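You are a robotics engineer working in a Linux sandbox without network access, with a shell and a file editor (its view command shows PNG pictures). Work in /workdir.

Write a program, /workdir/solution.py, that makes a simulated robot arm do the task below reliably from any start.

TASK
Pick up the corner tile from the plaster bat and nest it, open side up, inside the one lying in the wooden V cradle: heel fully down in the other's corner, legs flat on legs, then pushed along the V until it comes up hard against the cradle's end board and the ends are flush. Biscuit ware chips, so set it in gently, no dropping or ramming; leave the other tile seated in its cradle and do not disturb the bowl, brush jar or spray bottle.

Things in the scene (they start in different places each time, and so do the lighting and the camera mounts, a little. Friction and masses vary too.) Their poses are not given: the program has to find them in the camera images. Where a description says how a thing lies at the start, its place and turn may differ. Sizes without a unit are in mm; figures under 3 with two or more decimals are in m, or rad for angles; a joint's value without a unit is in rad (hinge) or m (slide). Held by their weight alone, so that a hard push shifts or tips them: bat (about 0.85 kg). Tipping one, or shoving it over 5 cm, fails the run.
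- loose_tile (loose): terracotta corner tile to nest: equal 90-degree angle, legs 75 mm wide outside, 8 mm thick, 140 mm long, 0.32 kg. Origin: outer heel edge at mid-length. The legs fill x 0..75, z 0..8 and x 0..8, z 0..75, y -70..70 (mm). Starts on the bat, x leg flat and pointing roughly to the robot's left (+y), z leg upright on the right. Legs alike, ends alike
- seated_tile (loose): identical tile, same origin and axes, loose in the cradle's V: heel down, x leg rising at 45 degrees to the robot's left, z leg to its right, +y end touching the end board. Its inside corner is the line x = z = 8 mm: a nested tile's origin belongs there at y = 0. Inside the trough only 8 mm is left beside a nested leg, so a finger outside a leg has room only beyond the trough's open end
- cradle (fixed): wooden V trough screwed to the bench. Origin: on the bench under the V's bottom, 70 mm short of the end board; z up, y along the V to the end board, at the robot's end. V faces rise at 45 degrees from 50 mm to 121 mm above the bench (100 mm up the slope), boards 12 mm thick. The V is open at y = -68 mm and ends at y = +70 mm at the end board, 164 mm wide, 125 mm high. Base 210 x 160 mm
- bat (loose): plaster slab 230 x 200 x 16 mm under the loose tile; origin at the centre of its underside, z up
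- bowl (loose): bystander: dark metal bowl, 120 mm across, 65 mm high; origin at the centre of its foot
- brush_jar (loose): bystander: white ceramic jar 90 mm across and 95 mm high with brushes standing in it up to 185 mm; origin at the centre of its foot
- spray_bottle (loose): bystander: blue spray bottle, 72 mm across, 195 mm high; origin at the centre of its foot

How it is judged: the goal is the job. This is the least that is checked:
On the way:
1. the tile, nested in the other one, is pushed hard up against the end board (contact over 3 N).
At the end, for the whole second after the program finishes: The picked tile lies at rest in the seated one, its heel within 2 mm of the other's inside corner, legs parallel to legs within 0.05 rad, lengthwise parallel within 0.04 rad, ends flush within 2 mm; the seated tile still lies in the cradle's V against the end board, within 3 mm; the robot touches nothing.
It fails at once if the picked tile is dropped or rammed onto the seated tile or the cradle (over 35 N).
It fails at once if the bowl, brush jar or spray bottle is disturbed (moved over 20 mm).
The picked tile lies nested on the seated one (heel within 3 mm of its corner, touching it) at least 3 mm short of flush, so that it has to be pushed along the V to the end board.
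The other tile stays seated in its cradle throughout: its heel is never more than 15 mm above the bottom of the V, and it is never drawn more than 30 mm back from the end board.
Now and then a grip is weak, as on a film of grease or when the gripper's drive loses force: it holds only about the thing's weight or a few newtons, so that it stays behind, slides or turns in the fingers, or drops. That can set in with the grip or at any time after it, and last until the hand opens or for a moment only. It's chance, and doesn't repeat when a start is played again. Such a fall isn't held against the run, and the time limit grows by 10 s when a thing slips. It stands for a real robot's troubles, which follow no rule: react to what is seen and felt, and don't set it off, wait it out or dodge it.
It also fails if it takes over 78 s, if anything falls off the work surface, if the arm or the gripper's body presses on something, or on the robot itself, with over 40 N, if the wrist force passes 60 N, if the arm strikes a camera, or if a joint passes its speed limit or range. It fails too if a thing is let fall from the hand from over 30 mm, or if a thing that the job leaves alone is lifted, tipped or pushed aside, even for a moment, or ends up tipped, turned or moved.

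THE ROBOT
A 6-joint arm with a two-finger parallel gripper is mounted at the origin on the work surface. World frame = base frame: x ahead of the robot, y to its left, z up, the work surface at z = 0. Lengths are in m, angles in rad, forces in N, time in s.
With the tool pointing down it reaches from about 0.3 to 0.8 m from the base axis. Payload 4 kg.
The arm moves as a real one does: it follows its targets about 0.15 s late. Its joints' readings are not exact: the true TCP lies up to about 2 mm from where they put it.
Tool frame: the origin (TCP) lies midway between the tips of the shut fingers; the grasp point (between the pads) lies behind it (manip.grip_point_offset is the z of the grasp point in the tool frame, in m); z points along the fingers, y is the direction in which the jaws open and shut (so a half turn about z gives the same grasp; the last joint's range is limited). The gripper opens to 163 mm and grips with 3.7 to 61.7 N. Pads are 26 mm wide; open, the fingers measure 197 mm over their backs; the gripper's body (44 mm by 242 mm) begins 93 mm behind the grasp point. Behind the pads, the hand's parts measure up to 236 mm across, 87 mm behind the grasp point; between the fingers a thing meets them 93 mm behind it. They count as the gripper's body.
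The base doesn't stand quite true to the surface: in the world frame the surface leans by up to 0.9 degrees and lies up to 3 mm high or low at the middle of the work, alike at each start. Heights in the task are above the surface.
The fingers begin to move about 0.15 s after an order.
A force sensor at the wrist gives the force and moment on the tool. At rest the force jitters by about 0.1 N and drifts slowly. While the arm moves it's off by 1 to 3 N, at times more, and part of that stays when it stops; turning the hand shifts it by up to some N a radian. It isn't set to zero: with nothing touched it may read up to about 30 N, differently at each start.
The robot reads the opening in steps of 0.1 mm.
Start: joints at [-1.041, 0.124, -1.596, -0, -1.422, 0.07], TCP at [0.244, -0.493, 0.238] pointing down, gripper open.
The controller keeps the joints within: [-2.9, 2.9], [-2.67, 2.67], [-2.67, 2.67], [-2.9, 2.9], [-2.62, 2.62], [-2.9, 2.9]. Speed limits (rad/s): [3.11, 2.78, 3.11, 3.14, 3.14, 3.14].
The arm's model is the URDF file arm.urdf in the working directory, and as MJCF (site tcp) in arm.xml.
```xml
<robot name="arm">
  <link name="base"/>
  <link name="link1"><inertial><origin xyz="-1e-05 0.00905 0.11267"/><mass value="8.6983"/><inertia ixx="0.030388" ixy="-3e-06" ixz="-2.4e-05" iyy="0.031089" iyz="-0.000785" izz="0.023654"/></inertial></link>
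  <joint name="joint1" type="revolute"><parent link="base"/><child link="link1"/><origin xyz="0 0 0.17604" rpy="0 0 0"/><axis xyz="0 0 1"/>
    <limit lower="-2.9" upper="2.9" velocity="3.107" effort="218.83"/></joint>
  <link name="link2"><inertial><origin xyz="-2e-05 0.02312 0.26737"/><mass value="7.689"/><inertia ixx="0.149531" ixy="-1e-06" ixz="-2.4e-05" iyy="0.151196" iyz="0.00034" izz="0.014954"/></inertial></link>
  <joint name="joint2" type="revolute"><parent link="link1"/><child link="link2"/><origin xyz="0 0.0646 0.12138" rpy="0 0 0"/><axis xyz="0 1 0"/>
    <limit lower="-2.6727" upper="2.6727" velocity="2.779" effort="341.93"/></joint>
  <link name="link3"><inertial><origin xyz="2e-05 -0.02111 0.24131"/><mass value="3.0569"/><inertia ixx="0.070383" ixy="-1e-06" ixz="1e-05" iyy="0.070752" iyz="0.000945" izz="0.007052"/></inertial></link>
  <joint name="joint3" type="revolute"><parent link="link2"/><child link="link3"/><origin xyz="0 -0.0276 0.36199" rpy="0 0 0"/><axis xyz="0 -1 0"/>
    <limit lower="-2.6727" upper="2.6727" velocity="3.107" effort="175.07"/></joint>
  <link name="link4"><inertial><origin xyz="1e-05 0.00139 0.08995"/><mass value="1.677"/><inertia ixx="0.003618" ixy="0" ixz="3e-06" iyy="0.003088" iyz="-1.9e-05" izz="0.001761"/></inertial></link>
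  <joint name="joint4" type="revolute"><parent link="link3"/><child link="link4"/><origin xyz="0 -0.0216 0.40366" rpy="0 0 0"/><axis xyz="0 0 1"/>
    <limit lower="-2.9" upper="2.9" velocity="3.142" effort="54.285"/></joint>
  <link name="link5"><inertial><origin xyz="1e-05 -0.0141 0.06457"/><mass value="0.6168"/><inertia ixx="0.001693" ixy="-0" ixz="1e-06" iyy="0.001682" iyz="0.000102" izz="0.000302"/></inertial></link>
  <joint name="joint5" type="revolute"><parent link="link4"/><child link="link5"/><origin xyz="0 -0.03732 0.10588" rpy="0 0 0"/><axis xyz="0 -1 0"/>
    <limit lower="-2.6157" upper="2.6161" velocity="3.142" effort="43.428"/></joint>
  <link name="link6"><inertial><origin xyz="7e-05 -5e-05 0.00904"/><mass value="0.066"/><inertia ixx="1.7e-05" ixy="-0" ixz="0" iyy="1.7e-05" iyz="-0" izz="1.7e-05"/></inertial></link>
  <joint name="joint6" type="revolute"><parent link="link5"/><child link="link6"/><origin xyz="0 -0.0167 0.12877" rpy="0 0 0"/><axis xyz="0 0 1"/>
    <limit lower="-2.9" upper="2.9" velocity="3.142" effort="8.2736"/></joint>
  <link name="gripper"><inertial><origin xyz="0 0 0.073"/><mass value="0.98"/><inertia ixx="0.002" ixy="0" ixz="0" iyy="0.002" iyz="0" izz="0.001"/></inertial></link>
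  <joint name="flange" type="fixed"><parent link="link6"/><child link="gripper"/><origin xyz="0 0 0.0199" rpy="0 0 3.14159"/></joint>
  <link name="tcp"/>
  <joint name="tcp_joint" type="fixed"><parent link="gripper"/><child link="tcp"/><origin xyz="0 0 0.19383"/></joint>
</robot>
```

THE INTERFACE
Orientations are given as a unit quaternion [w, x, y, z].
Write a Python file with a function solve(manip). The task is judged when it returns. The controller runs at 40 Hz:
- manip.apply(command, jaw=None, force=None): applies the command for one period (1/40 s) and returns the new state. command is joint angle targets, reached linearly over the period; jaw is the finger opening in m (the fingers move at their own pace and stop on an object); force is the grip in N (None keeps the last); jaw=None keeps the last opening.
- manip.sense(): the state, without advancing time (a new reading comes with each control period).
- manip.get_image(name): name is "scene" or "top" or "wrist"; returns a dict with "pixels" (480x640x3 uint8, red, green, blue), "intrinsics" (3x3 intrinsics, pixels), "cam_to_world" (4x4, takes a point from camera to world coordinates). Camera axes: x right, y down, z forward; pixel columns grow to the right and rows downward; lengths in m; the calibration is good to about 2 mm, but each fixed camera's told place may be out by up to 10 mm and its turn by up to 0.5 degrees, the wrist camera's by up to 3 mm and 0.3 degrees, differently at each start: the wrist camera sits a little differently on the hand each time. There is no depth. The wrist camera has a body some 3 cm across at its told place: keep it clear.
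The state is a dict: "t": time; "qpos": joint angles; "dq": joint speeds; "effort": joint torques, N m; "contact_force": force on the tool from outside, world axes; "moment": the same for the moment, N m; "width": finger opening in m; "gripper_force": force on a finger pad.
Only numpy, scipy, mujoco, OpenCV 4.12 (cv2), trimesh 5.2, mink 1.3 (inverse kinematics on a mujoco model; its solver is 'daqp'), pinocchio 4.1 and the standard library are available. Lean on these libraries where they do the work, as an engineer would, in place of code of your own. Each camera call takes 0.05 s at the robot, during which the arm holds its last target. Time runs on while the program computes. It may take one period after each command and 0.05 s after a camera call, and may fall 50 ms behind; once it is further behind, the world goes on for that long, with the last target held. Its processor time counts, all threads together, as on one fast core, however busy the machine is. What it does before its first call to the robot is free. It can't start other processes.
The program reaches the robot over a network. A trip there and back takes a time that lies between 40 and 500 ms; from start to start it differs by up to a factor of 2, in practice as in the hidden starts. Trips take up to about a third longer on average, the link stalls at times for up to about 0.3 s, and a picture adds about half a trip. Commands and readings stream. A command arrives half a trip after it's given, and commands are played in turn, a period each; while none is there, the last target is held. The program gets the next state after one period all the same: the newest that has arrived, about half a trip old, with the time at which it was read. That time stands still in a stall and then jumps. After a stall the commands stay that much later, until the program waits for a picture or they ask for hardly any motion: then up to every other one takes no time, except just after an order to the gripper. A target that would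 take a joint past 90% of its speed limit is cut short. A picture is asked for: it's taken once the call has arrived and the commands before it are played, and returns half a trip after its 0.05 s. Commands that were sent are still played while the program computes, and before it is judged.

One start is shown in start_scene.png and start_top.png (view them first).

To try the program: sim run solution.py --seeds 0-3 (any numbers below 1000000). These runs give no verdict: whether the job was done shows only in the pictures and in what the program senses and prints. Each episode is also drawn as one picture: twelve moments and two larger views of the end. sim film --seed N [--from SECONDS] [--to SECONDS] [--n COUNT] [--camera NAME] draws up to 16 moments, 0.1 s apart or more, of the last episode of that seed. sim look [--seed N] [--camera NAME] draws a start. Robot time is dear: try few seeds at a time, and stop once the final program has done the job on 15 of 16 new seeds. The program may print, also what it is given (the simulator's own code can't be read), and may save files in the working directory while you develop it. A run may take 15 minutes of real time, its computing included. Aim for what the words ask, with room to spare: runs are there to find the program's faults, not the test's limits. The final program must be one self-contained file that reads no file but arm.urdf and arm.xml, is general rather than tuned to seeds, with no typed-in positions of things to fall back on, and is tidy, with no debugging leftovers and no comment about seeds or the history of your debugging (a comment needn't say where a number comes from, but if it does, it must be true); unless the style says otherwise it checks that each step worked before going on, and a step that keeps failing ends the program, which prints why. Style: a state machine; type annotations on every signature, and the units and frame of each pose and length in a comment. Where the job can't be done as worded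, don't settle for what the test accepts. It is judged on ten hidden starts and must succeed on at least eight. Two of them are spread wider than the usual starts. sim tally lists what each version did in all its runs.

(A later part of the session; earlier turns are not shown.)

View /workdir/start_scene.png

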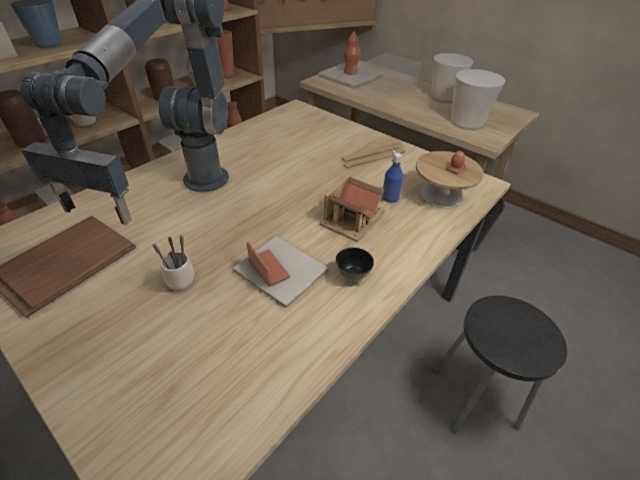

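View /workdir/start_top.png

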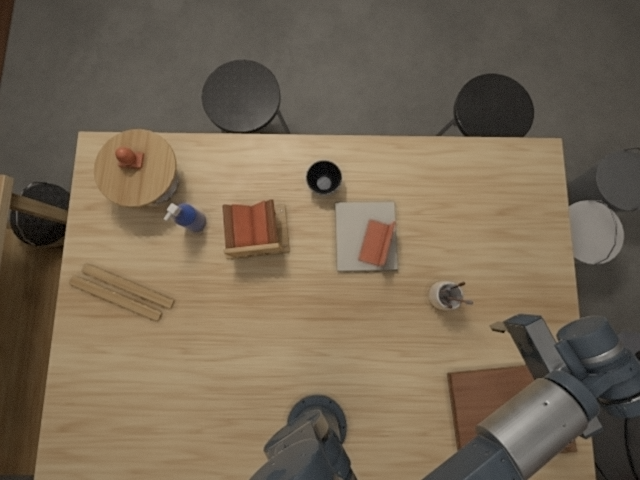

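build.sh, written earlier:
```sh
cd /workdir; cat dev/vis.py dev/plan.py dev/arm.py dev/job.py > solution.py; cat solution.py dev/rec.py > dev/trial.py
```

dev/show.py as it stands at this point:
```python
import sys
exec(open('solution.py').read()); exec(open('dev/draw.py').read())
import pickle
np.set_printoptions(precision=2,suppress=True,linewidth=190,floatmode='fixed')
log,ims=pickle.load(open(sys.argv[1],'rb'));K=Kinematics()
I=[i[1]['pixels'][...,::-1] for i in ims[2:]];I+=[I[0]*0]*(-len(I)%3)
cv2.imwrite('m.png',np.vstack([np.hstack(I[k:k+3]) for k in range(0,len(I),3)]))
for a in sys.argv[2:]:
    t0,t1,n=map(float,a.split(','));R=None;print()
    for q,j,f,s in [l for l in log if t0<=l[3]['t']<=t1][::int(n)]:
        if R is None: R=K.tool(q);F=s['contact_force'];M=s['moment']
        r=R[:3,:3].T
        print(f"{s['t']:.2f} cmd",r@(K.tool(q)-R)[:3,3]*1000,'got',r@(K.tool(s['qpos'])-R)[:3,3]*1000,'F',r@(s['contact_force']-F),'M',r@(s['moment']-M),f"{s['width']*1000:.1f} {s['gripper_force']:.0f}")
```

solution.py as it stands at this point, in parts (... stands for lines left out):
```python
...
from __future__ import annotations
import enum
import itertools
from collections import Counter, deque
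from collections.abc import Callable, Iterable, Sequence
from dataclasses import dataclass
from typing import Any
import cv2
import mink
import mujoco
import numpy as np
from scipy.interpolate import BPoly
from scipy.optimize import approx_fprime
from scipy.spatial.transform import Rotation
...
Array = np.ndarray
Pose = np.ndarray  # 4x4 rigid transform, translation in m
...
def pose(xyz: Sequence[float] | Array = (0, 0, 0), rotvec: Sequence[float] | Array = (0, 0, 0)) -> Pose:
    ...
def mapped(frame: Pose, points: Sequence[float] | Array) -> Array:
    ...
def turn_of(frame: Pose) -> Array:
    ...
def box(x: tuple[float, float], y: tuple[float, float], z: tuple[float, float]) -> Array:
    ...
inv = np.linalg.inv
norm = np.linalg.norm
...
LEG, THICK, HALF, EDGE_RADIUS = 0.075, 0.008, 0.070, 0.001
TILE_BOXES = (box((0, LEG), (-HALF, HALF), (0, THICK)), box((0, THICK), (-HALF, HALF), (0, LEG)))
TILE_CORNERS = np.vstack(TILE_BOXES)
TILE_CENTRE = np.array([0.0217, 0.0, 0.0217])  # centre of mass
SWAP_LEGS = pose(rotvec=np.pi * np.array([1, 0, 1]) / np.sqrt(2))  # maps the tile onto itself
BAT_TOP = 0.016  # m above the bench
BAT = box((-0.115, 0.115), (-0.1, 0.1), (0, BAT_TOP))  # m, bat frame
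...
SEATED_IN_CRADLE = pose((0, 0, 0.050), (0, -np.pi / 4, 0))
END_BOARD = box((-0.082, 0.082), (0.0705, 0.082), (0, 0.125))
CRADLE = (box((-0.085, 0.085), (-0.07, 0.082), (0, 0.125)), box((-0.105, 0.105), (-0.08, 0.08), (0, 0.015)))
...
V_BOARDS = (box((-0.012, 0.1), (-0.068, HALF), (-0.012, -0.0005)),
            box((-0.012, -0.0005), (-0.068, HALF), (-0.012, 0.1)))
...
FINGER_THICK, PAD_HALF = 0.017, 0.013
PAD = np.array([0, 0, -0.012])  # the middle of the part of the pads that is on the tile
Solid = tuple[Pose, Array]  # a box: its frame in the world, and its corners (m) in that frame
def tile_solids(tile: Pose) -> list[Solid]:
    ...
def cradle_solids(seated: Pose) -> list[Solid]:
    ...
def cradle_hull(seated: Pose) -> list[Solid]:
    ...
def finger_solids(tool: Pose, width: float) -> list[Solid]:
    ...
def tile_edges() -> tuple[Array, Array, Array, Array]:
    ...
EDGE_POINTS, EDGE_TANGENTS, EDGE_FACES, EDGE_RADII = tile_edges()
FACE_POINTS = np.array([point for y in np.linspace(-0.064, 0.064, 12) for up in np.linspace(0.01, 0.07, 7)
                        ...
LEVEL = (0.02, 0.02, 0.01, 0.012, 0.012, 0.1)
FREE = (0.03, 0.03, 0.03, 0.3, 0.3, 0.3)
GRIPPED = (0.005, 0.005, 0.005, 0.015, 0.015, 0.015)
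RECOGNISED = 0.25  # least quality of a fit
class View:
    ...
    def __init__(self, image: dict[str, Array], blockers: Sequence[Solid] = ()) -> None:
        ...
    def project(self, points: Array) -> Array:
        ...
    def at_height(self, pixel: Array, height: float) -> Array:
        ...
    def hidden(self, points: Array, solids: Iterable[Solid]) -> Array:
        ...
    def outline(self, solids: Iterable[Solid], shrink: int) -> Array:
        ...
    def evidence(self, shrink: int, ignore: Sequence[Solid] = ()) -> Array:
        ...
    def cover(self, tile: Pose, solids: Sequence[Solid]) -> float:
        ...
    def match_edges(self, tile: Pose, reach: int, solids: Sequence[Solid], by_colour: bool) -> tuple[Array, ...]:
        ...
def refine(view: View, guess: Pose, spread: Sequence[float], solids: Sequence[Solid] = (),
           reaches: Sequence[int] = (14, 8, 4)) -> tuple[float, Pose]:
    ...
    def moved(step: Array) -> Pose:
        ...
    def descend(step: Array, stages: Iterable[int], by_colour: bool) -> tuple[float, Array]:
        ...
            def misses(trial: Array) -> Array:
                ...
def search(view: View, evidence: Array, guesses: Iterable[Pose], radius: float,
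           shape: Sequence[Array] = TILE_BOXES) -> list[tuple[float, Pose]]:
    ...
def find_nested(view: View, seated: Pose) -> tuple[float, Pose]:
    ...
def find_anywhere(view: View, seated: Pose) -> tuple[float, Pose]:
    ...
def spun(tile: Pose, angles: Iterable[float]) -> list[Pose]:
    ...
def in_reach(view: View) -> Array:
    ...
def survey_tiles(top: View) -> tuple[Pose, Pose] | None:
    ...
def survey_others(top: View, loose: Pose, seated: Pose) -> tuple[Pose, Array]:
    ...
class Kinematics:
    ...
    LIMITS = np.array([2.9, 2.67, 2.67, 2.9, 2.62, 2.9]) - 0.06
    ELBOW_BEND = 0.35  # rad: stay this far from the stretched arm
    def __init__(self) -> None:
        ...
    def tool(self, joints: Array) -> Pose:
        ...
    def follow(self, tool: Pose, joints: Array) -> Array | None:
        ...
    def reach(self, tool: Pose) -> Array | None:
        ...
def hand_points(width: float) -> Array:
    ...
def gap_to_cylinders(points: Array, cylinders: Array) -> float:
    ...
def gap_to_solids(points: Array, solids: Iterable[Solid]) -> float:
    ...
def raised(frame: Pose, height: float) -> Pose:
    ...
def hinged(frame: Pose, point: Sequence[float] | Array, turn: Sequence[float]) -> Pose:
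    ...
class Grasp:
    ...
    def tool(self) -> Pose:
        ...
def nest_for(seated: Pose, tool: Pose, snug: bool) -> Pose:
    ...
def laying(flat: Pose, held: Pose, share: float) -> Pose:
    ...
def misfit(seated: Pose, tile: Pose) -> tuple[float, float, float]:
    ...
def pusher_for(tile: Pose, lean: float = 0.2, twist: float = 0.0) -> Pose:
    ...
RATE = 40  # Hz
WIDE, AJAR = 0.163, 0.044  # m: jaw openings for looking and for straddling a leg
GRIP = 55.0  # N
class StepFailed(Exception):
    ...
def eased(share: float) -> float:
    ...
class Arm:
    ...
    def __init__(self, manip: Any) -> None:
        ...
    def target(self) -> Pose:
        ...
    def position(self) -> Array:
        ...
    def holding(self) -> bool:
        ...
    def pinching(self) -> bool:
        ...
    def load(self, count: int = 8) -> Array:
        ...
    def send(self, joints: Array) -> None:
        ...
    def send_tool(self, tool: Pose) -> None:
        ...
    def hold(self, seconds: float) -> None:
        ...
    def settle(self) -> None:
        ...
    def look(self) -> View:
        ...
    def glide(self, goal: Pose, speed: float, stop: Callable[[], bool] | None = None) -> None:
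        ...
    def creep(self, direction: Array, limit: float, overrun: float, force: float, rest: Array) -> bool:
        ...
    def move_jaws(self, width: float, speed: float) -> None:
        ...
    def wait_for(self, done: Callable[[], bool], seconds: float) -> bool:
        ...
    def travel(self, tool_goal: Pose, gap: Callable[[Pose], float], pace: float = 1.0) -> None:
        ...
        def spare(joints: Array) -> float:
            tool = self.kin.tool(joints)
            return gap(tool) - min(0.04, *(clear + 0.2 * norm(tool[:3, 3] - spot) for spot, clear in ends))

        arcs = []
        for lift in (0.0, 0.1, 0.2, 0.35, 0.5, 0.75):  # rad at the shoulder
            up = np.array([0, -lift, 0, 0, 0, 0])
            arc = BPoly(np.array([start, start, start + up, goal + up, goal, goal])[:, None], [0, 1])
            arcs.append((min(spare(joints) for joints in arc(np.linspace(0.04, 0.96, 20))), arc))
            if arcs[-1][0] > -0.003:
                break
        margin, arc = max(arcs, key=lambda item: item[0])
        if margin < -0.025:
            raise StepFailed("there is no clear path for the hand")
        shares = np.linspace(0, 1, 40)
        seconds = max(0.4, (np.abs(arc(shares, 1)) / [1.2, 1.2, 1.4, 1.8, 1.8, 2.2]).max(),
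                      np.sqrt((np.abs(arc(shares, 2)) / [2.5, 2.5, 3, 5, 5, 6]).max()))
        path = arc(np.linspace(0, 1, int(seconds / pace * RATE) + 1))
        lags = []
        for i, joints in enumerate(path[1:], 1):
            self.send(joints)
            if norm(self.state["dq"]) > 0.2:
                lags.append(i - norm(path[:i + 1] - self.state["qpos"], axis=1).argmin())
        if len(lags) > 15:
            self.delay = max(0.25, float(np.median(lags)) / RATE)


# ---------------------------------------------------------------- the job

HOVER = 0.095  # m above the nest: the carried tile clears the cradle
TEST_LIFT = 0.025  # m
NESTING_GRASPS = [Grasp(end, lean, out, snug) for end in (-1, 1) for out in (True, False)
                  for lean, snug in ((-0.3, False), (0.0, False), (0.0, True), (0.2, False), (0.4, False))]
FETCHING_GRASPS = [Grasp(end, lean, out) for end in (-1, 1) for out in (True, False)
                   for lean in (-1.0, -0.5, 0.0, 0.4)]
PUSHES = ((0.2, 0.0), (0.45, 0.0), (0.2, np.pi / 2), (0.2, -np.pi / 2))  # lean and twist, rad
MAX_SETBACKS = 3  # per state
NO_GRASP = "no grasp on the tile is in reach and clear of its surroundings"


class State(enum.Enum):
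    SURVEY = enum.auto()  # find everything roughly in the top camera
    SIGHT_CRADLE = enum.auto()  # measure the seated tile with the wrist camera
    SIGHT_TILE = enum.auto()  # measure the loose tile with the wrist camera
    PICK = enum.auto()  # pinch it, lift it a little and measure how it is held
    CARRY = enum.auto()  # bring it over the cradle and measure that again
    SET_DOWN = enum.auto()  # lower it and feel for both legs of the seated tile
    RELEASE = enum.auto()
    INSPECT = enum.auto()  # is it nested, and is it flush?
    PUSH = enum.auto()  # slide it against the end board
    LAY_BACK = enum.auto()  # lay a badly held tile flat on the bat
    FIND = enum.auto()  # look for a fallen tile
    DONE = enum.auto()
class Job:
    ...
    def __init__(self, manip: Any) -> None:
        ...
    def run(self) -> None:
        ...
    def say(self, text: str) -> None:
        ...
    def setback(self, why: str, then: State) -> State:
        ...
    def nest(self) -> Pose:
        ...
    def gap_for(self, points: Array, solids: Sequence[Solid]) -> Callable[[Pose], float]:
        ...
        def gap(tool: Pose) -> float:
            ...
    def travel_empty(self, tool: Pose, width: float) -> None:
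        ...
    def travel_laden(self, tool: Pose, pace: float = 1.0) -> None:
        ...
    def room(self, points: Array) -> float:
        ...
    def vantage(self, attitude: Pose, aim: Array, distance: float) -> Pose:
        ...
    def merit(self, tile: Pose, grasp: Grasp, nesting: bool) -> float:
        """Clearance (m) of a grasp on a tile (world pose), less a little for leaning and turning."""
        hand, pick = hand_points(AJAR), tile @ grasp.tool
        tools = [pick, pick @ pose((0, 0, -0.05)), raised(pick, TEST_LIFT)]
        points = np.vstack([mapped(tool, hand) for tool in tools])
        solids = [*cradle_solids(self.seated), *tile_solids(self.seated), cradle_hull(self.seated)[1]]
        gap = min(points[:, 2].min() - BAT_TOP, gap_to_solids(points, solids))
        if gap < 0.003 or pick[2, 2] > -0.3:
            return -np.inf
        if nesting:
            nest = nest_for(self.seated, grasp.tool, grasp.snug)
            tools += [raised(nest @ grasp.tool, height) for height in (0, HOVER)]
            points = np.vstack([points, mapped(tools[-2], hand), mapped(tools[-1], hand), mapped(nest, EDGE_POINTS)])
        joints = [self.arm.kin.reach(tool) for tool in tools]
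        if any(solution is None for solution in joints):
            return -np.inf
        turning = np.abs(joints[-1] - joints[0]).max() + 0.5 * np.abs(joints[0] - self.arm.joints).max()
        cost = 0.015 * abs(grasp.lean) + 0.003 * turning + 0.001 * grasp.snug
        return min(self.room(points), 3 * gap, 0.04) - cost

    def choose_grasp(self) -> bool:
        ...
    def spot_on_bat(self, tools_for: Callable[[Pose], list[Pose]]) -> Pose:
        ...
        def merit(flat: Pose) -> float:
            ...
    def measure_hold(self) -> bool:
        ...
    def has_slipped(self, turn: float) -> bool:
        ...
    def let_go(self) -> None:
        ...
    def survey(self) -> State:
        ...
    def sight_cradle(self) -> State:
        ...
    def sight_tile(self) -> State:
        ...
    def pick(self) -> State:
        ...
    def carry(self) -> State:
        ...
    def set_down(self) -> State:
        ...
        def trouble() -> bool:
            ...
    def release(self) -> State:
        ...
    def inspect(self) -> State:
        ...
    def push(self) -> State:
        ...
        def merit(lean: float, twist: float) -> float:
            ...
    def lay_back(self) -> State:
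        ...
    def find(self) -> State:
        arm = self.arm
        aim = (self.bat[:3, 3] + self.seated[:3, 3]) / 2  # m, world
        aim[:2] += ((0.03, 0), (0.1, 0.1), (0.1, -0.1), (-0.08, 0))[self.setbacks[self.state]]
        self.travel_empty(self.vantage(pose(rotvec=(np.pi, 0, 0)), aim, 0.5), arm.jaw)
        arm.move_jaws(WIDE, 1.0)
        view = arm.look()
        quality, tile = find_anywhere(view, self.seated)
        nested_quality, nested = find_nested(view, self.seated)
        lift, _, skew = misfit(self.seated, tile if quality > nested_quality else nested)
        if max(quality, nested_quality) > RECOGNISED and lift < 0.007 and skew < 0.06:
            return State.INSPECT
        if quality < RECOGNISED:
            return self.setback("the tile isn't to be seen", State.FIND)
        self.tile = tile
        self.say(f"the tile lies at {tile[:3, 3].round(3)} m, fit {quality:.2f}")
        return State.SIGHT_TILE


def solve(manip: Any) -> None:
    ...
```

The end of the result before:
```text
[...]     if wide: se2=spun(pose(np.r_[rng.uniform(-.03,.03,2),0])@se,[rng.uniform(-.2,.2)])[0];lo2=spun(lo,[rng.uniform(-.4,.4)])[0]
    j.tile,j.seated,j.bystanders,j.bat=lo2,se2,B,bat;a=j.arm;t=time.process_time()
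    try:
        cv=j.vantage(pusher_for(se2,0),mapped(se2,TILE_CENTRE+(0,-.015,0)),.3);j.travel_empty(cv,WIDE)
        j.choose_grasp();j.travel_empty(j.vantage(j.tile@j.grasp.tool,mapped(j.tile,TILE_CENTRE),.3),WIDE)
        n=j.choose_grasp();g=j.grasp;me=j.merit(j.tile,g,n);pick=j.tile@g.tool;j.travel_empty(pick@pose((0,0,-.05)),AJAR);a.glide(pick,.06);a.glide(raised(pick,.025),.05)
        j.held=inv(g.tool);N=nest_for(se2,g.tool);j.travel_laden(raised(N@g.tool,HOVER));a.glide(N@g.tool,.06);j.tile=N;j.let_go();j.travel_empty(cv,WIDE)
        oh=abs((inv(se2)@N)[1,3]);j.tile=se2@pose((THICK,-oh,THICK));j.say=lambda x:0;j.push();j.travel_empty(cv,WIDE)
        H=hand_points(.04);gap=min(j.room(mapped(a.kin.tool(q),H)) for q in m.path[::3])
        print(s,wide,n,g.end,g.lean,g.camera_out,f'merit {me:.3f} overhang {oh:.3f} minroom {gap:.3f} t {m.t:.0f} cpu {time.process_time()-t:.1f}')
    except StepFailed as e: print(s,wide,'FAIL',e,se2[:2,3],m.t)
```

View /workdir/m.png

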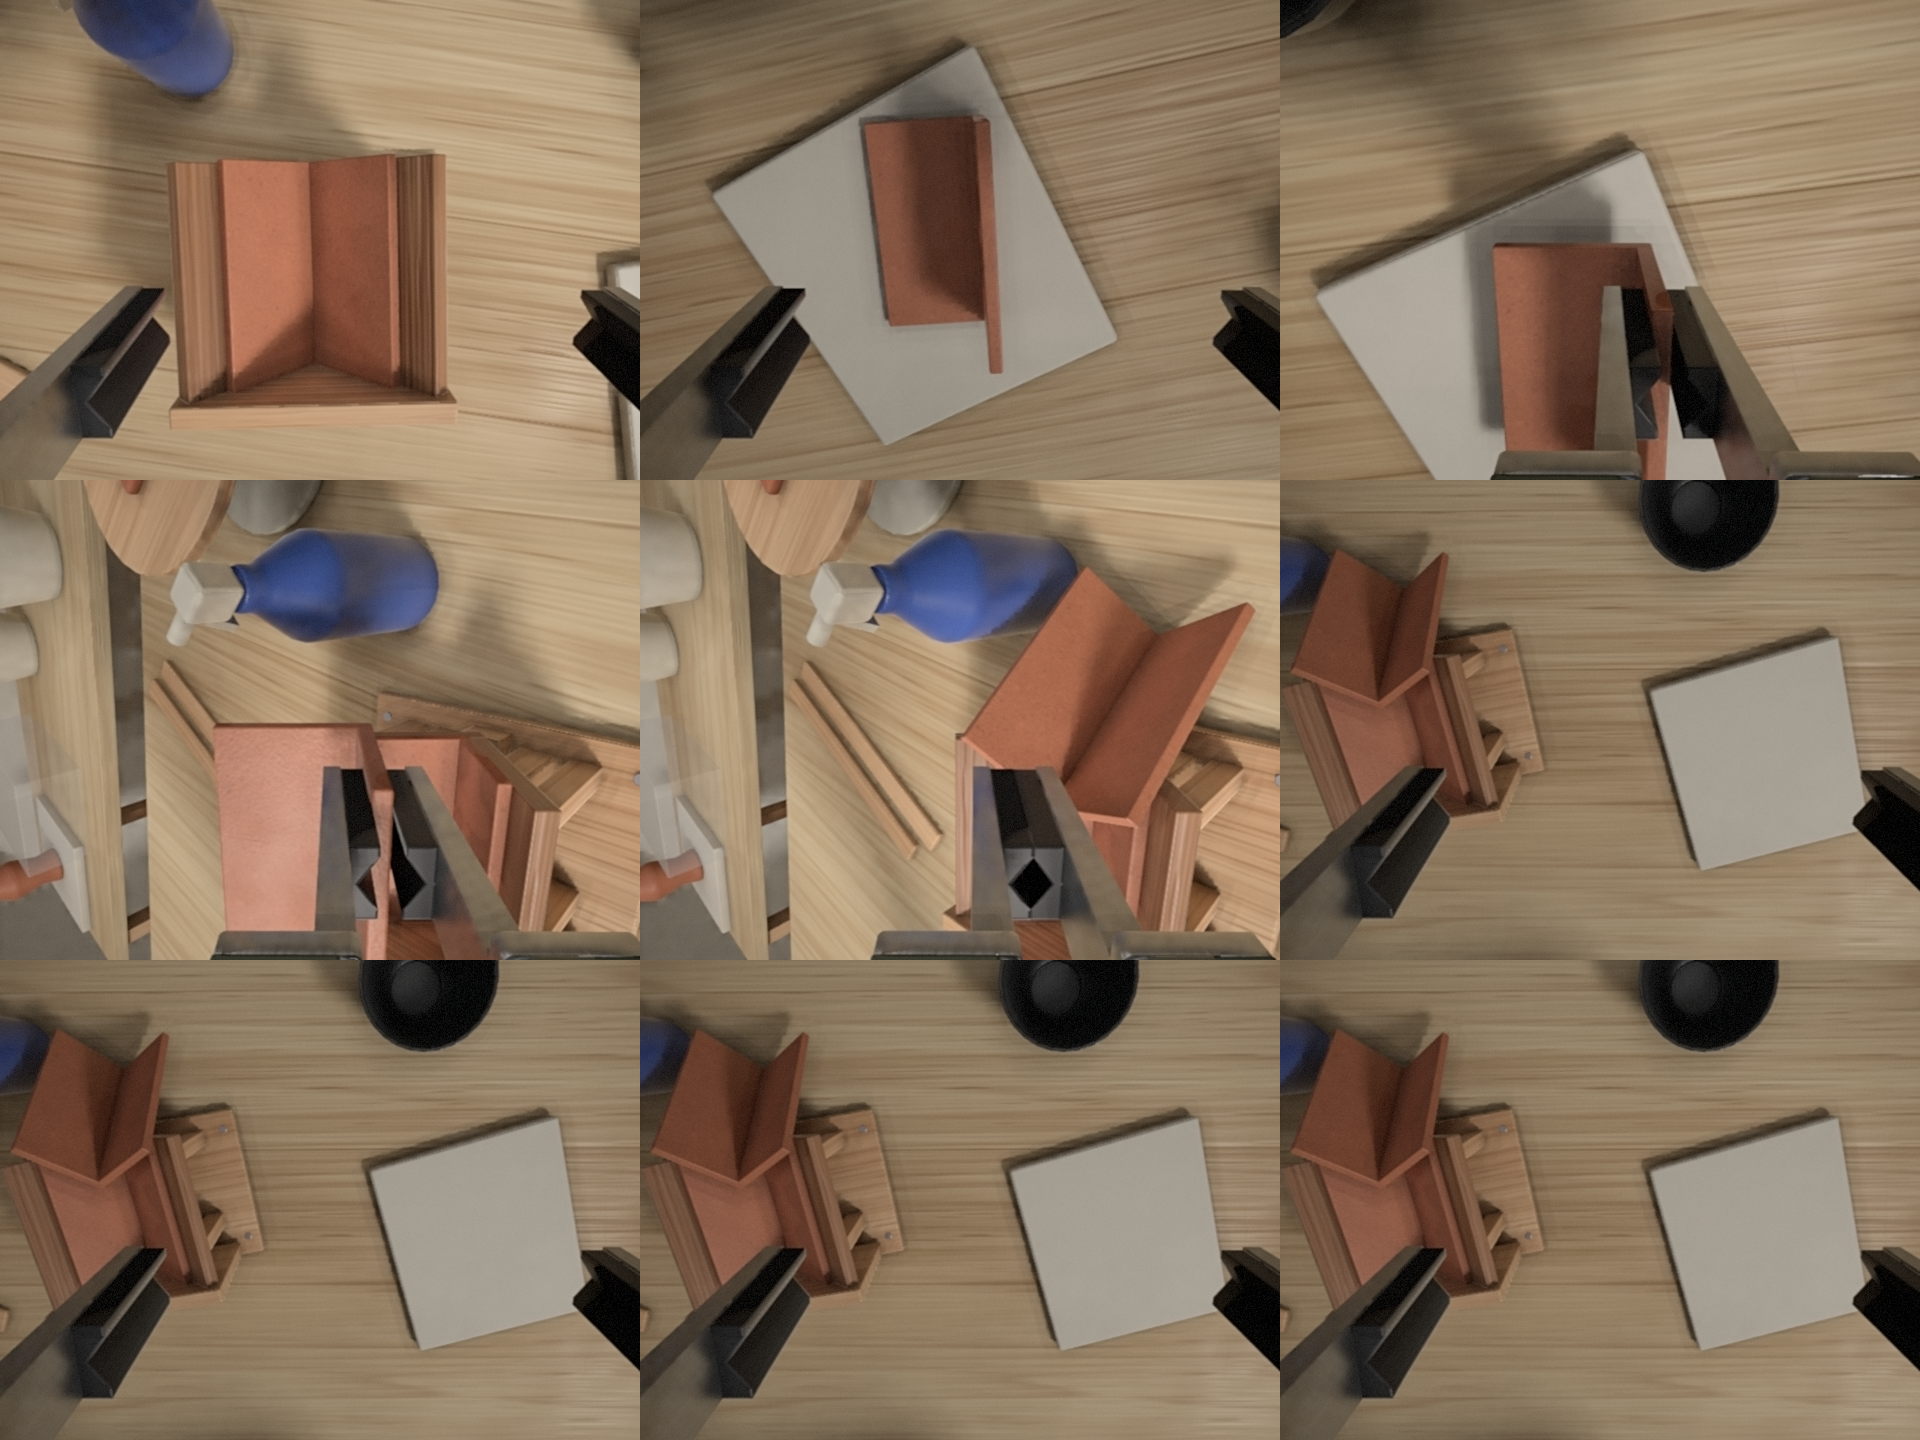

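```bash
cd /workdir && cat dev/draw.py; cat > dev/t4.py <<'E'
exec(open('solution.py').read()); exec(open('dev/draw.py').read())
import pickle
np.set_printoptions(precision=3,suppress=True,linewidth=170)
log,ims=pickle.load(open('dev/rec/1564037.pkl','rb'))
class M:
    def __init__(s): s.q=np.array([-1.041,.124,-1.596,0,-1.422,.07]);s.t=0;s.w=.163;s.i=0
    def sense(s): return dict(t=s.t,qpos=s.q,dq=s.q*0,width=s.w,contact_force=np.zeros(3),moment=np.zeros(3),gripper_force=50)
    def apply(s,q,jaw,force): s.q=q;s.t+=.025;s.w=jaw;return s.sense()
    def get_image(s,n): s.i+=1;return ims[s.i-1][1]
m=M();j=Job(m);j.survey();j.sight_cradle();j.sight_tile();m.i=7;j.state=State.FIND;j.find()
print(j.tile,j.bystanders,inv(j.seated)@j.tile)
pickle.dump((j.tile,j.seated,j.bystanders,j.bat),open('dev/fall8.pkl','wb'))
for k,tile in enumerate((j.tile,j.tile@SWAP_LEGS)):
  for end in(-1,1):
    for lean in (-1.3,-1,-.5,0,.4,.8,1.2):
      for out in (True,False):
        g=Grasp(end,lean,out);pick=tile@g.tool;hand=hand_points(AJAR)
        tools=[pick,pick@pose((0,0,-.05)),raised(pick,TEST_LIFT)];P=np.vstack([mapped(t,hand) for t in tools])
        sol=[*cradle_solids(j.seated),*tile_solids(j.seated),cradle_hull(j.seated)[1]]
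        print(k,end,lean,out,'pad',pick[:3,3],f'z {P[:,2].min():.3f} sol {gap_to_solids(P,sol):.3f} down {pick[2,2]:.2f} room {j.room(P):.3f}',[j.arm.kin.reach(t) is not None for t in tools])
E
python dev/t4.py
```

```text
def draw(view,tiles,solids=(),z=2):
    im=cv2.resize(np.clip(view.rgb[...,::-1],0,255).astype(np.uint8),None,fx=z,fy=z,interpolation=cv2.INTER_CUBIC)
    for T in tiles:
        P=mapped(T,EDGE_POINTS);h=view.hidden(P,[*tile_solids(T),*view.blockers,*solids])
        for p in view.project(P[~h]): cv2.circle(im,tuple(np.int32(((p+.5)*z-.5)*16).tolist()),20,(0,255,0),-1,cv2.LINE_AA,4)
    return im
  3.1 s  SURVEY: seated tile at [0.517 0.278 0.046] m, fit 0.62
  5.0 s  SURVEY: loose tile at [ 0.486 -0.134  0.015] m, fit 0.59
  6.6 s  FIND: the tile lies at [0.589 0.29  0.055] m, fit 0.36
[[ 0.475  0.706  0.525  0.589]
 [-0.757  0.024  0.653  0.29 ]
 [ 0.449 -0.708  0.546  0.055]
 [ 0.     0.     0.     1.   ]] [[ 0.656  0.392  0.04   0.195]
 [ 0.723  0.001  0.06   0.065]
 [ 0.371 -0.409  0.048  0.185]] [[-0.282 -0.568  0.773  0.005]
 [-0.33  -0.699 -0.635 -0.074]
 [ 0.901 -0.434  0.009  0.007]
 [ 0.     0.     0.     1.   ]]
0 -1 -1.3 True pad [0.582 0.31  0.105] z 0.084 sol -0.004 down -0.83 room 0.054 [True, True, True]
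0 -1 -1.3 False pad [0.582 0.31  0.105] z 0.084 sol -0.004 down -0.83 room 0.054 [True, True, True]
0 -1 -1 True pad [0.582 0.311 0.107] z 0.088 sol -0.003 down -0.89 room 0.053 [True, True, True]
0 -1 -1 False pad [0.582 0.311 0.107] z 0.088 sol -0.003 down -0.89 room 0.053 [True, True, True]
0 -1 -0.5 True pad [0.58  0.312 0.112] z 0.089 sol -0.000 down -0.82 room 0.006 [False, False, False]
0 -1 -0.5 False pad [0.58  0.312 0.112] z 0.089 sol -0.000 down -0.82 room 0.006 [True, True, True]
0 -1 0 True pad [0.578 0.315 0.118] z 0.091 sol -0.005 down -0.55 room -0.027 [False, False, False]
0 -1 0 False pad [0.578 0.315 0.118] z 0.091 sol -0.005 down -0.55 room -0.027 [False, False, False]
0 -1 0.4 True pad [0.576 0.317 0.123] z 0.073 sol -0.004 down -0.23 room -0.036 [False, False, False]
0 -1 0.4 False pad [0.576 0.317 0.123] z 0.052 sol -0.004 down -0.23 room -0.036 [False, False, False]
0 -1 0.8 True pad [0.575 0.318 0.127] z 0.002 sol -0.002 down 0.13 room -0.037 [False, False, False]
0 -1 0.8 False pad [0.575 0.318 0.127] z -0.012 sol -0.002 down 0.13 room -0.037 [False, False, False]
0 -1 1.2 True pad [0.574 0.319 0.13 ] z -0.119 sol -0.004 down 0.46 room -0.033 [False, False, False]
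0 -1 1.2 False pad [0.574 0.319 0.13 ] z -0.119 sol -0.004 down 0.46 room -0.033 [False, False, False]
0 1 -1.3 True pad [0.639 0.312 0.048] z -0.227 sol 0.031 down 0.54 room -0.026 [False, False, False]
0 1 -1.3 False pad [0.639 0.312 0.048] z -0.227 sol 0.031 down 0.54 room -0.026 [False, False, False]
0 1 -1 True pad [0.641 0.312 0.048] z -0.143 sol 0.035 down 0.30 room -0.013 [False, False, False]
0 1 -1 False pad [0.641 0.312 0.048] z -0.143 sol 0.035 down 0.30 room -0.013 [False, False, False]
0 1 -0.5 True pad [0.645 0.314 0.046] z -0.040 sol 0.045 down -0.14 room -0.024 [False, False, False]
0 1 -0.5 False pad [0.645 0.314 0.046] z -0.013 sol 0.045 down -0.14 room -0.024 [False, False, False]
0 1 0 True pad [0.652 0.317 0.044] z 0.017 sol 0.046 down -0.55 room -0.036 [False, False, False]
0 1 0 False pad [0.652 0.317 0.044] z 0.017 sol 0.046 down -0.55 room -0.036 [False, False, False]
0 1 0.4 True pad [0.657 0.319 0.043] z 0.019 sol 0.046 down -0.78 room -0.037 [False, False, False]
0 1 0.4 False pad [0.657 0.319 0.043] z 0.019 sol 0.046 down -0.78 room -0.037 [False, False, False]
0 1 0.8 True pad [0.661 0.321 0.041] z 0.022 sol 0.042 down -0.89 room -0.037 [True, True, True]
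0 1 0.8 False pad [0.661 0.321 0.041] z 0.022 sol 0.042 down -0.89 room -0.037 [False, False, False]
0 1 1.2 True pad [0.663 0.322 0.04 ] z 0.020 sol 0.007 down -0.86 room -0.010 [True, True, True]
0 1 1.2 False pad [0.663 0.322 0.04 ] z 0.020 sol 0.007 down -0.86 room -0.010 [True, True, True]
1 -1 -1.3 True pad [0.638 0.265 0.045] z -0.240 sol 0.011 down 0.56 room 0.052 [False, False, False]
1 -1 -1.3 False pad [0.638 0.265 0.045] z -0.240 sol 0.011 down 0.56 room 0.052 [False, False, False]
1 -1 -1 True pad [0.639 0.264 0.044] z -0.167 sol 0.015 down 0.35 room 0.050 [False, False, False]
1 -1 -1 False pad [0.639 0.264 0.044] z -0.167 sol 0.015 down 0.35 room 0.050 [False, False, False]
1 -1 -0.5 True pad [0.644 0.262 0.043] z -0.036 sol 0.023 down -0.05 room -0.011 [False, False, False]
1 -1 -0.5 False pad [0.644 0.262 0.043] z -0.036 sol 0.023 down -0.05 room -0.011 [False, False, False]
1 -1 0 True pad [0.65  0.259 0.04 ] z 0.004 sol 0.021 down -0.45 room -0.002 [True, True, True]
1 -1 0 False pad [0.65  0.259 0.04 ] z 0.004 sol 0.021 down -0.45 room -0.002 [True, True, True]
1 -1 0.4 True pad [0.654 0.257 0.038] z 0.011 sol 0.021 down -0.69 room 0.064 [True, True, True]
1 -1 0.4 False pad [0.654 0.257 0.038] z 0.011 sol 0.021 down -0.69 room 0.064 [False, False, False]
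1 -1 0.8 True pad [0.658 0.255 0.037] z 0.013 sol 0.021 down -0.82 room 0.065 [True, True, True]
1 -1 0.8 False pad [0.658 0.255 0.037] z 0.013 sol 0.021 down -0.82 room 0.065 [True, True, True]
1 -1 1.2 True pad [0.661 0.254 0.036] z 0.012 sol -0.005 down -0.82 room 0.034 [True, True, True]
1 -1 1.2 False pad [0.661 0.254 0.036] z 0.012 sol -0.005 down -0.82 room 0.034 [True, True, True]
1 1 -1.3 True pad [0.581 0.263 0.102] z 0.078 sol -0.004 down -0.80 room 0.073 [True, True, True]
1 1 -1.3 False pad [0.581 0.263 0.102] z 0.078 sol -0.004 down -0.80 room 0.073 [True, True, True]
1 1 -1 True pad [0.58  0.262 0.104] z 0.082 sol -0.006 down -0.84 room 0.076 [True, True, True]
1 1 -1 False pad [0.58  0.262 0.104] z 0.082 sol -0.006 down -0.84 room 0.076 [True, True, True]
1 1 -0.5 True pad [0.578 0.26  0.108] z 0.081 sol -0.002 down -0.73 room 0.080 [False, True, True]
1 1 -0.5 False pad [0.578 0.26  0.108] z 0.081 sol -0.002 down -0.73 room 0.080 [True, True, True]
1 1 0 True pad [0.576 0.257 0.114] z 0.078 sol -0.004 down -0.45 room 0.080 [False, True, True]
1 1 0 False pad [0.576 0.257 0.114] z 0.078 sol -0.004 down -0.45 room 0.080 [True, True, True]
1 1 0.4 True pad [0.574 0.254 0.119] z 0.048 sol -0.004 down -0.14 room 0.021 [True, False, True]
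1 1 0.4 False pad [0.574 0.254 0.119] z 0.048 sol -0.004 down -0.14 room 0.021 [True, False, True]
1 1 0.8 True pad [0.573 0.252 0.122] z -0.031 sol -0.004 down 0.20 room -0.005 [False, False, False]
1 1 0.8 False pad [0.573 0.252 0.122] z -0.031 sol -0.004 down 0.20 room -0.005 [False, False, False]
1 1 1.2 True pad [0.572 0.251 0.125] z -0.138 sol -0.005 down 0.50 room 0.050 [False, False, False]
1 1 1.2 False pad [0.572 0.251 0.125] z -0.138 sol -0.005 down 0.50 room 0.050 [False, False, False]
```

```bash
cd /workdir && python - <<'E'
s=open('dev/job.py').read()
s=s.replace("""        solids = [*cradle_solids(self.seated), *tile_solids(self.seated), cradle_hull(self.seated)[1]]
        gap = min(points[:, 2].min() - BAT_TOP, gap_to_solids(points, solids))
""","""        solids = [*cradle_solids(self.seated), *tile_solids(self.seated), cradle_hull(self.seated)[1], (self.bat, BAT)]
        floor = min(mapped(tile, TILE_CORNERS)[:, 2].min(), BAT_TOP)  # m, world z of what the tile lies on
        gap = min(points[:, 2].min() - floor, gap_to_solids(points, solids))
""")
s=s.replace("for lean in (-1.0, -0.5, 0.0, 0.4)]","for lean in (-1.0, -0.5, 0.0, 0.35, 0.7)]")
s=s.replace("""        aim[:2] += ((0.03, 0), (0.1, 0.1), (0.1, -0.1), (-0.08, 0))[self.setbacks[self.state]]
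""","""        misses = self.setbacks[State.FIND] + self.setbacks[State.SIGHT_TILE]
        aim[:2] += ((0.03, 0), (0.1, 0.1), (0.1, -0.1), (-0.08, 0))[misses % 4]
""")
open('dev/job.py','w').write(s)
E
sh dev/build.sh; awk 'length>120' solution.py
python - <<'E'
src=open('dev/t4.py').read().split("for k,tile")[0]
exec(src)
print(j.choose_grasp(), j.grasp, j.nesting, j.merit(j.tile,j.grasp,j.nesting))
E
echo "SET_DOWN 0.3 0.4 open" > dev/fault.txt && sim run dev/trial.py --seeds 8; rm dev/fault.txt
```

```text
  3.1 s  SURVEY: seated tile at [0.517 0.278 0.046] m, fit 0.62
  5.0 s  SURVEY: loose tile at [ 0.486 -0.134  0.015] m, fit 0.59
  6.6 s  FIND: the tile lies at [0.589 0.29  0.055] m, fit 0.36
[[ 0.475  0.706  0.525  0.589]
 [-0.757  0.024  0.653  0.29 ]
 [ 0.449 -0.708  0.546  0.055]
 [ 0.     0.     0.     1.   ]] [[ 0.656  0.392  0.04   0.195]
 [ 0.723  0.001  0.06   0.065]
 [ 0.371 -0.409  0.048  0.185]] [[-0.282 -0.568  0.773  0.005]
 [-0.33  -0.699 -0.635 -0.074]
 [ 0.901 -0.434  0.009  0.007]
 [ 0.     0.     0.     1.   ]]
True Grasp(end=-1, lean=0.2, camera_out=True, snug=False) True 0.007705620906595786
seed 8: ran (54.8 s, 1.46 s of it while the program computed)
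  peaks (forces smoothed over 0.04 s; joint_speed as a share of its limit): {'wrist_N': 12.98, 'joint_speed': 0.68}
  printed:
      4.1 s  SIGHT_CRADLE: seated tile at [0.517 0.278 0.046] m, fit 0.62
      6.4 s  SIGHT_TILE: loose tile at [ 0.486 -0.134  0.015] m, fit 0.59
      6.4 s  PICK: Grasp(end=-1, lean=0.0, camera_out=True, snug=True)
     14.8 s  SET_DOWN: the tile slipped or met something on the way down; going to CARRY
     16.1 s  CARRY: the tile fell from the hand; going to FIND
     19.3 s  FIND: the tile lies at [0.601 0.287 0.043] m, fit 0.49
     22.1 s  SIGHT_TILE: loose tile at [0.605 0.287 0.045] m, fit 0.60
     22.1 s  PICK: Grasp(end=-1, lean=0.2, camera_out=True, snug=False)
     37.9 s  SET_DOWN: resting on the seated tile with 8.3 N
     41.9 s  INSPECT: heel 0.8 mm from the corner, 47.0 mm short of flush, 0.007 rad askew, fit 0.67
     50.9 s  PUSH: slid at 2.0 N, stopped at 12.0 N
     53.3 s  INSPECT: heel 1.3 mm from the corner, 0.1 mm short of flush, 0.007 rad askew, fit 0.64
     53.3 s  INSPECT: the tile is nested and flush
    dev/rec/1574360.pkl
seed 8 drawn, picture: /workdir/pics/film_25_8.png
1 run
```

```bash
cd /workdir && ls dev/fault.txt; sim run solution.py --seeds 100-103
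```

View /workdir/pics/film_25_8.png

```text
seed 100: ran (37.48 s, 0.45 s of it while the program computed)
  peaks (forces smoothed over 0.04 s; joint_speed as a share of its limit): {'wrist_N': 13.29, 'joint_speed': 0.68}
  printed:
      3.8 s  SIGHT_CRADLE: seated tile at [0.507 0.188 0.046] m, fit 0.48
      6.3 s  SIGHT_TILE: loose tile at [ 0.618 -0.249  0.017] m, fit 0.57
      6.3 s  PICK: Grasp(end=-1, lean=0.0, camera_out=True, snug=False)
     22.3 s  SET_DOWN: resting on the seated tile with 5.8 N
     26.5 s  INSPECT: heel 0.7 mm from the corner, 37.9 mm short of flush, 0.003 rad askew, fit 0.52
     34.3 s  PUSH: slid at 2.1 N, stopped at 12.0 N
     36.0 s  INSPECT: heel 0.8 mm from the corner, 0.0 mm short of flush, 0.004 rad askew, fit 0.47
     36.0 s  INSPECT: the tile is nested and flush
seed 101: ran (36.6 s, 0.47 s of it while the program computed)
  peaks (forces smoothed over 0.04 s; joint_speed as a share of its limit): {'wrist_N': 15.59, 'joint_speed': 0.56}
  printed:
      2.6 s  SIGHT_CRADLE: seated tile at [ 0.518 -0.253  0.05 ] m, fit 0.59
      4.9 s  SIGHT_TILE: loose tile at [0.631 0.192 0.014] m, fit 0.59
      4.9 s  PICK: Grasp(end=-1, lean=0.0, camera_out=True, snug=False)
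     20.5 s  SET_DOWN: resting on the seated tile with 6.5 N
     25.1 s  INSPECT: heel 0.7 mm from the corner, 39.5 mm short of flush, 0.007 rad askew, fit 0.59
     33.6 s  PUSH: slid at 3.6 N, stopped at 14.1 N
     35.2 s  INSPECT: heel 0.2 mm from the corner, 0.0 mm short of flush, 0.007 rad askew, fit 0.64
     35.2 s  INSPECT: the tile is nested and flush
seed 102: ran (69.7 s, 2.04 s of it while the program computed)
  peaks (forces smoothed over 0.04 s; joint_speed as a share of its limit): {'wrist_N': 16.61, 'joint_speed': 0.63}
  printed:
      3.8 s  SIGHT_CRADLE: seated tile at [0.444 0.151 0.056] m, fit 0.51
      6.0 s  SIGHT_TILE: loose tile at [ 0.491 -0.163  0.012] m, fit 0.63
      6.0 s  PICK: Grasp(end=-1, lean=0.0, camera_out=True, snug=False)
     24.1 s  SET_DOWN: resting on the seated tile with 11.5 N
     28.4 s  INSPECT: heel 12.3 mm from the corner, 42.9 mm short of flush, 0.015 rad askew, fit 0.68
     28.4 s  INSPECT: the tile isn't nested; going to FIND
     30.3 s  FIND: the tile lies at [0.493 0.141 0.115] m, fit 0.61
     30.3 s  SIGHT_TILE: no grasp on the tile is in reach and clear of its surroundings; going to FIND
     32.2 s  FIND: the tile lies at [0.485 0.146 0.057] m, fit 0.57
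     34.9 s  SIGHT_TILE: loose tile at [0.49  0.163 0.049] m, fit 0.33
     34.9 s  PICK: Grasp(end=1, lean=0.0, camera_out=True, snug=False)
     41.8 s  PICK: the jaws didn't close firmly on the leg; going to SIGHT_TILE
     43.1 s  SIGHT_TILE: loose tile at [0.486 0.143 0.055] m, fit 0.54
     43.1 s  PICK: Grasp(end=1, lean=0.0, camera_out=True, snug=True)
     50.9 s  PICK: the tile didn't come up with the hand; going to SIGHT_TILE
     52.6 s  SIGHT_TILE: loose tile at [0.492 0.154 0.063] m, fit 0.35
     52.6 s  PICK: Grasp(end=1, lean=0.0, camera_out=True, snug=False)
     59.9 s  PICK: the tile didn't come up with the hand; going to SIGHT_TILE
     61.2 s  SIGHT_TILE: loose tile at [0.492 0.163 0.071] m, fit 0.42
     61.2 s  PICK: Grasp(end=1, lean=0.0, camera_out=True, snug=True)
     68.2 s  PICK: giving up: the tile didn't come up with the hand, again and again
seed 103: ran (37.73 s, 0.46 s of it while the program computed)
  peaks (forces smoothed over 0.04 s; joint_speed as a share of its limit): {'wrist_N': 15.47, 'joint_speed': 0.48}
  printed:
      2.6 s  SIGHT_CRADLE: seated tile at [ 0.478 -0.296  0.048] m, fit 0.66
      4.9 s  SIGHT_TILE: loose tile at [0.581 0.071 0.013] m, fit 0.55
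      4.9 s  PICK: Grasp(end=-1, lean=0.0, camera_out=True, snug=False)
     21.2 s  SET_DOWN: resting on the seated tile with 9.8 N
     26.1 s  INSPECT: heel 0.7 mm from the corner, 40.4 mm short of flush, 0.006 rad askew, fit 0.64
     34.7 s  PUSH: slid at 3.4 N, stopped at 14.0 N
     36.3 s  INSPECT: heel 0.9 mm from the corner, 0.5 mm short of flush, 0.005 rad askew, fit 0.66
     36.3 s  INSPECT: the tile is nested and flush
seed 100 drawn, picture: /workdir/pics/film_29_100.png
seed 101 drawn, picture: /workdir/pics/film_29_101.png
seed 102 drawn, picture: /workdir/pics/film_29_102.png
seed 103 drawn, picture: /workdir/pics/film_29_103.png
4 run
ls: cannot access 'dev/fault.txt': No such file or directory
```

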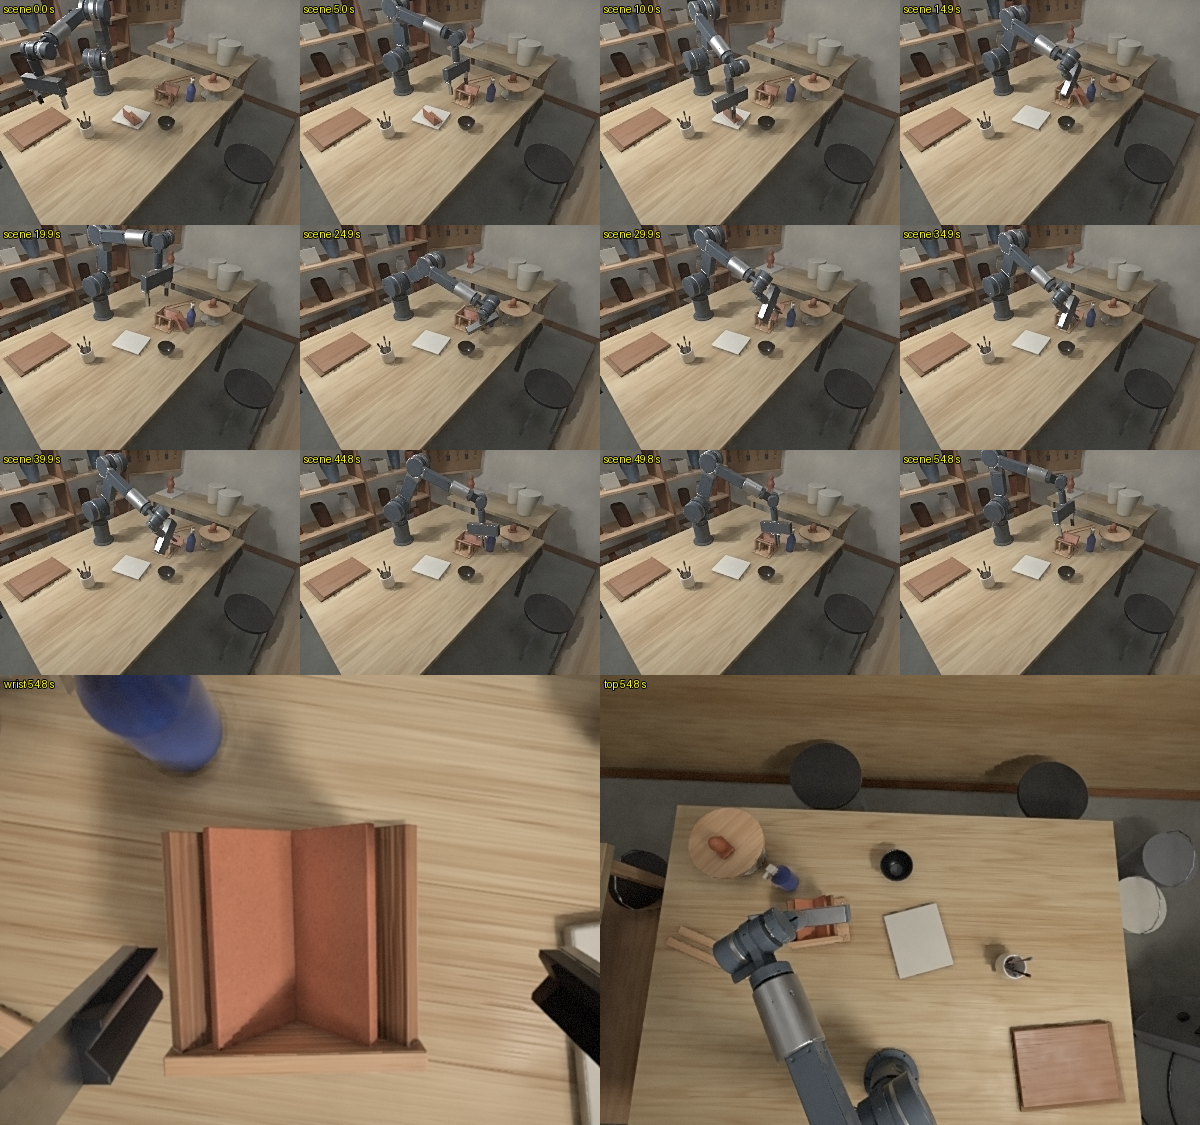

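View /workdir/pics/film_29_102.png

```bash
cd /workdir && cp dev/trial.py dev/short.py && cat >> dev/short.py <<'E'
def _stop(self): raise StepFailed('stop')
Job.find=_stop
E
sim run dev/short.py --seeds 102; ls dev/rec | wc -l; ls dev/looks | head -3
```

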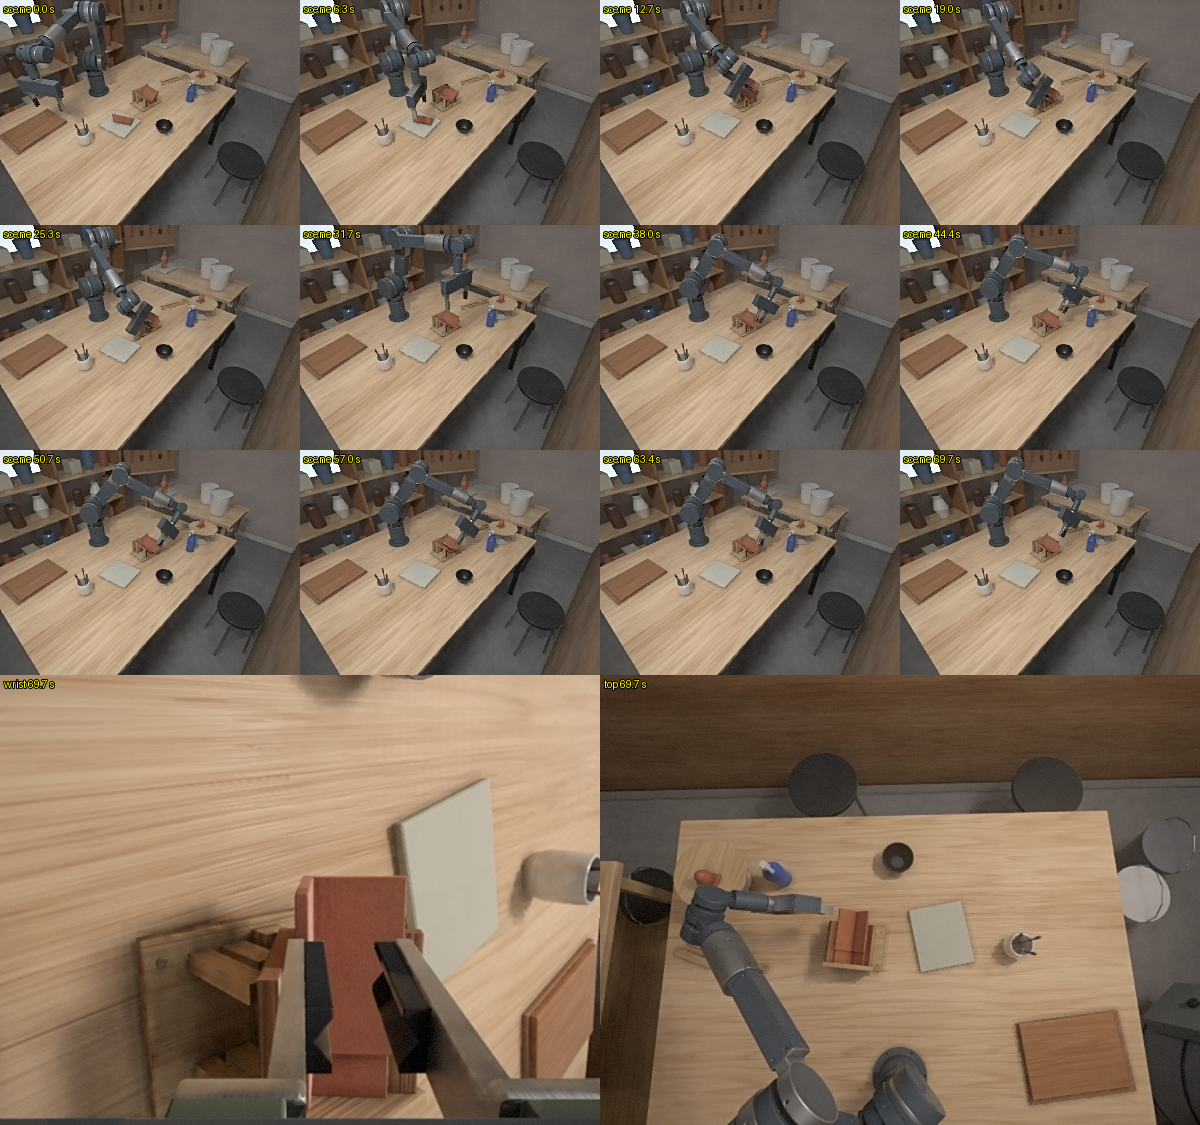

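```text
seed 102: ran (67.21 s, 0.57 s of it while the program computed)
  peaks (forces smoothed over 0.04 s; joint_speed as a share of its limit): {'wrist_N': 12.87, 'joint_speed': 0.63}
  printed:
      3.8 s  SIGHT_CRADLE: seated tile at [0.445 0.149 0.045] m, fit 0.53
      6.0 s  SIGHT_TILE: loose tile at [ 0.491 -0.163  0.012] m, fit 0.63
      6.0 s  PICK: Grasp(end=-1, lean=0.0, camera_out=True, snug=False)
     23.3 s  SET_DOWN: resting on the seated tile with 5.1 N
     27.5 s  INSPECT: heel 4.0 mm from the corner, 38.9 mm short of flush, 0.016 rad askew, fit 0.69
     36.1 s  PUSH: slid at 1.1 N, stopped at 11.7 N
     37.7 s  INSPECT: heel 3.8 mm from the corner, 0.2 mm short of flush, 0.015 rad askew, fit 0.67
     37.7 s  INSPECT: the tile isn't fully home; going to PUSH
     45.4 s  PUSH: slid at -0.0 N, stopped at 11.1 N
     47.0 s  INSPECT: heel 3.9 mm from the corner, 0.2 mm short of flush, 0.015 rad askew, fit 0.67
     47.0 s  INSPECT: the tile isn't fully home; going to PUSH
     54.9 s  PUSH: slid at -0.1 N, stopped at 11.6 N
     56.6 s  INSPECT: heel 3.8 mm from the corner, 0.2 mm short of flush, 0.015 rad askew, fit 0.67
     56.6 s  INSPECT: the tile isn't fully home; going to PUSH
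     64.1 s  PUSH: slid at -0.2 N, stopped at 11.4 N
     65.8 s  INSPECT: heel 3.9 mm from the corner, 0.3 mm short of flush, 0.015 rad askew, fit 0.67
     65.8 s  INSPECT: giving up: the tile isn't fully home, again and again
    dev/rec/1585328.pkl
seed 102 drawn, picture: /workdir/pics/film_30_102.png
1 run
23
10.png
11.png
12.png
```

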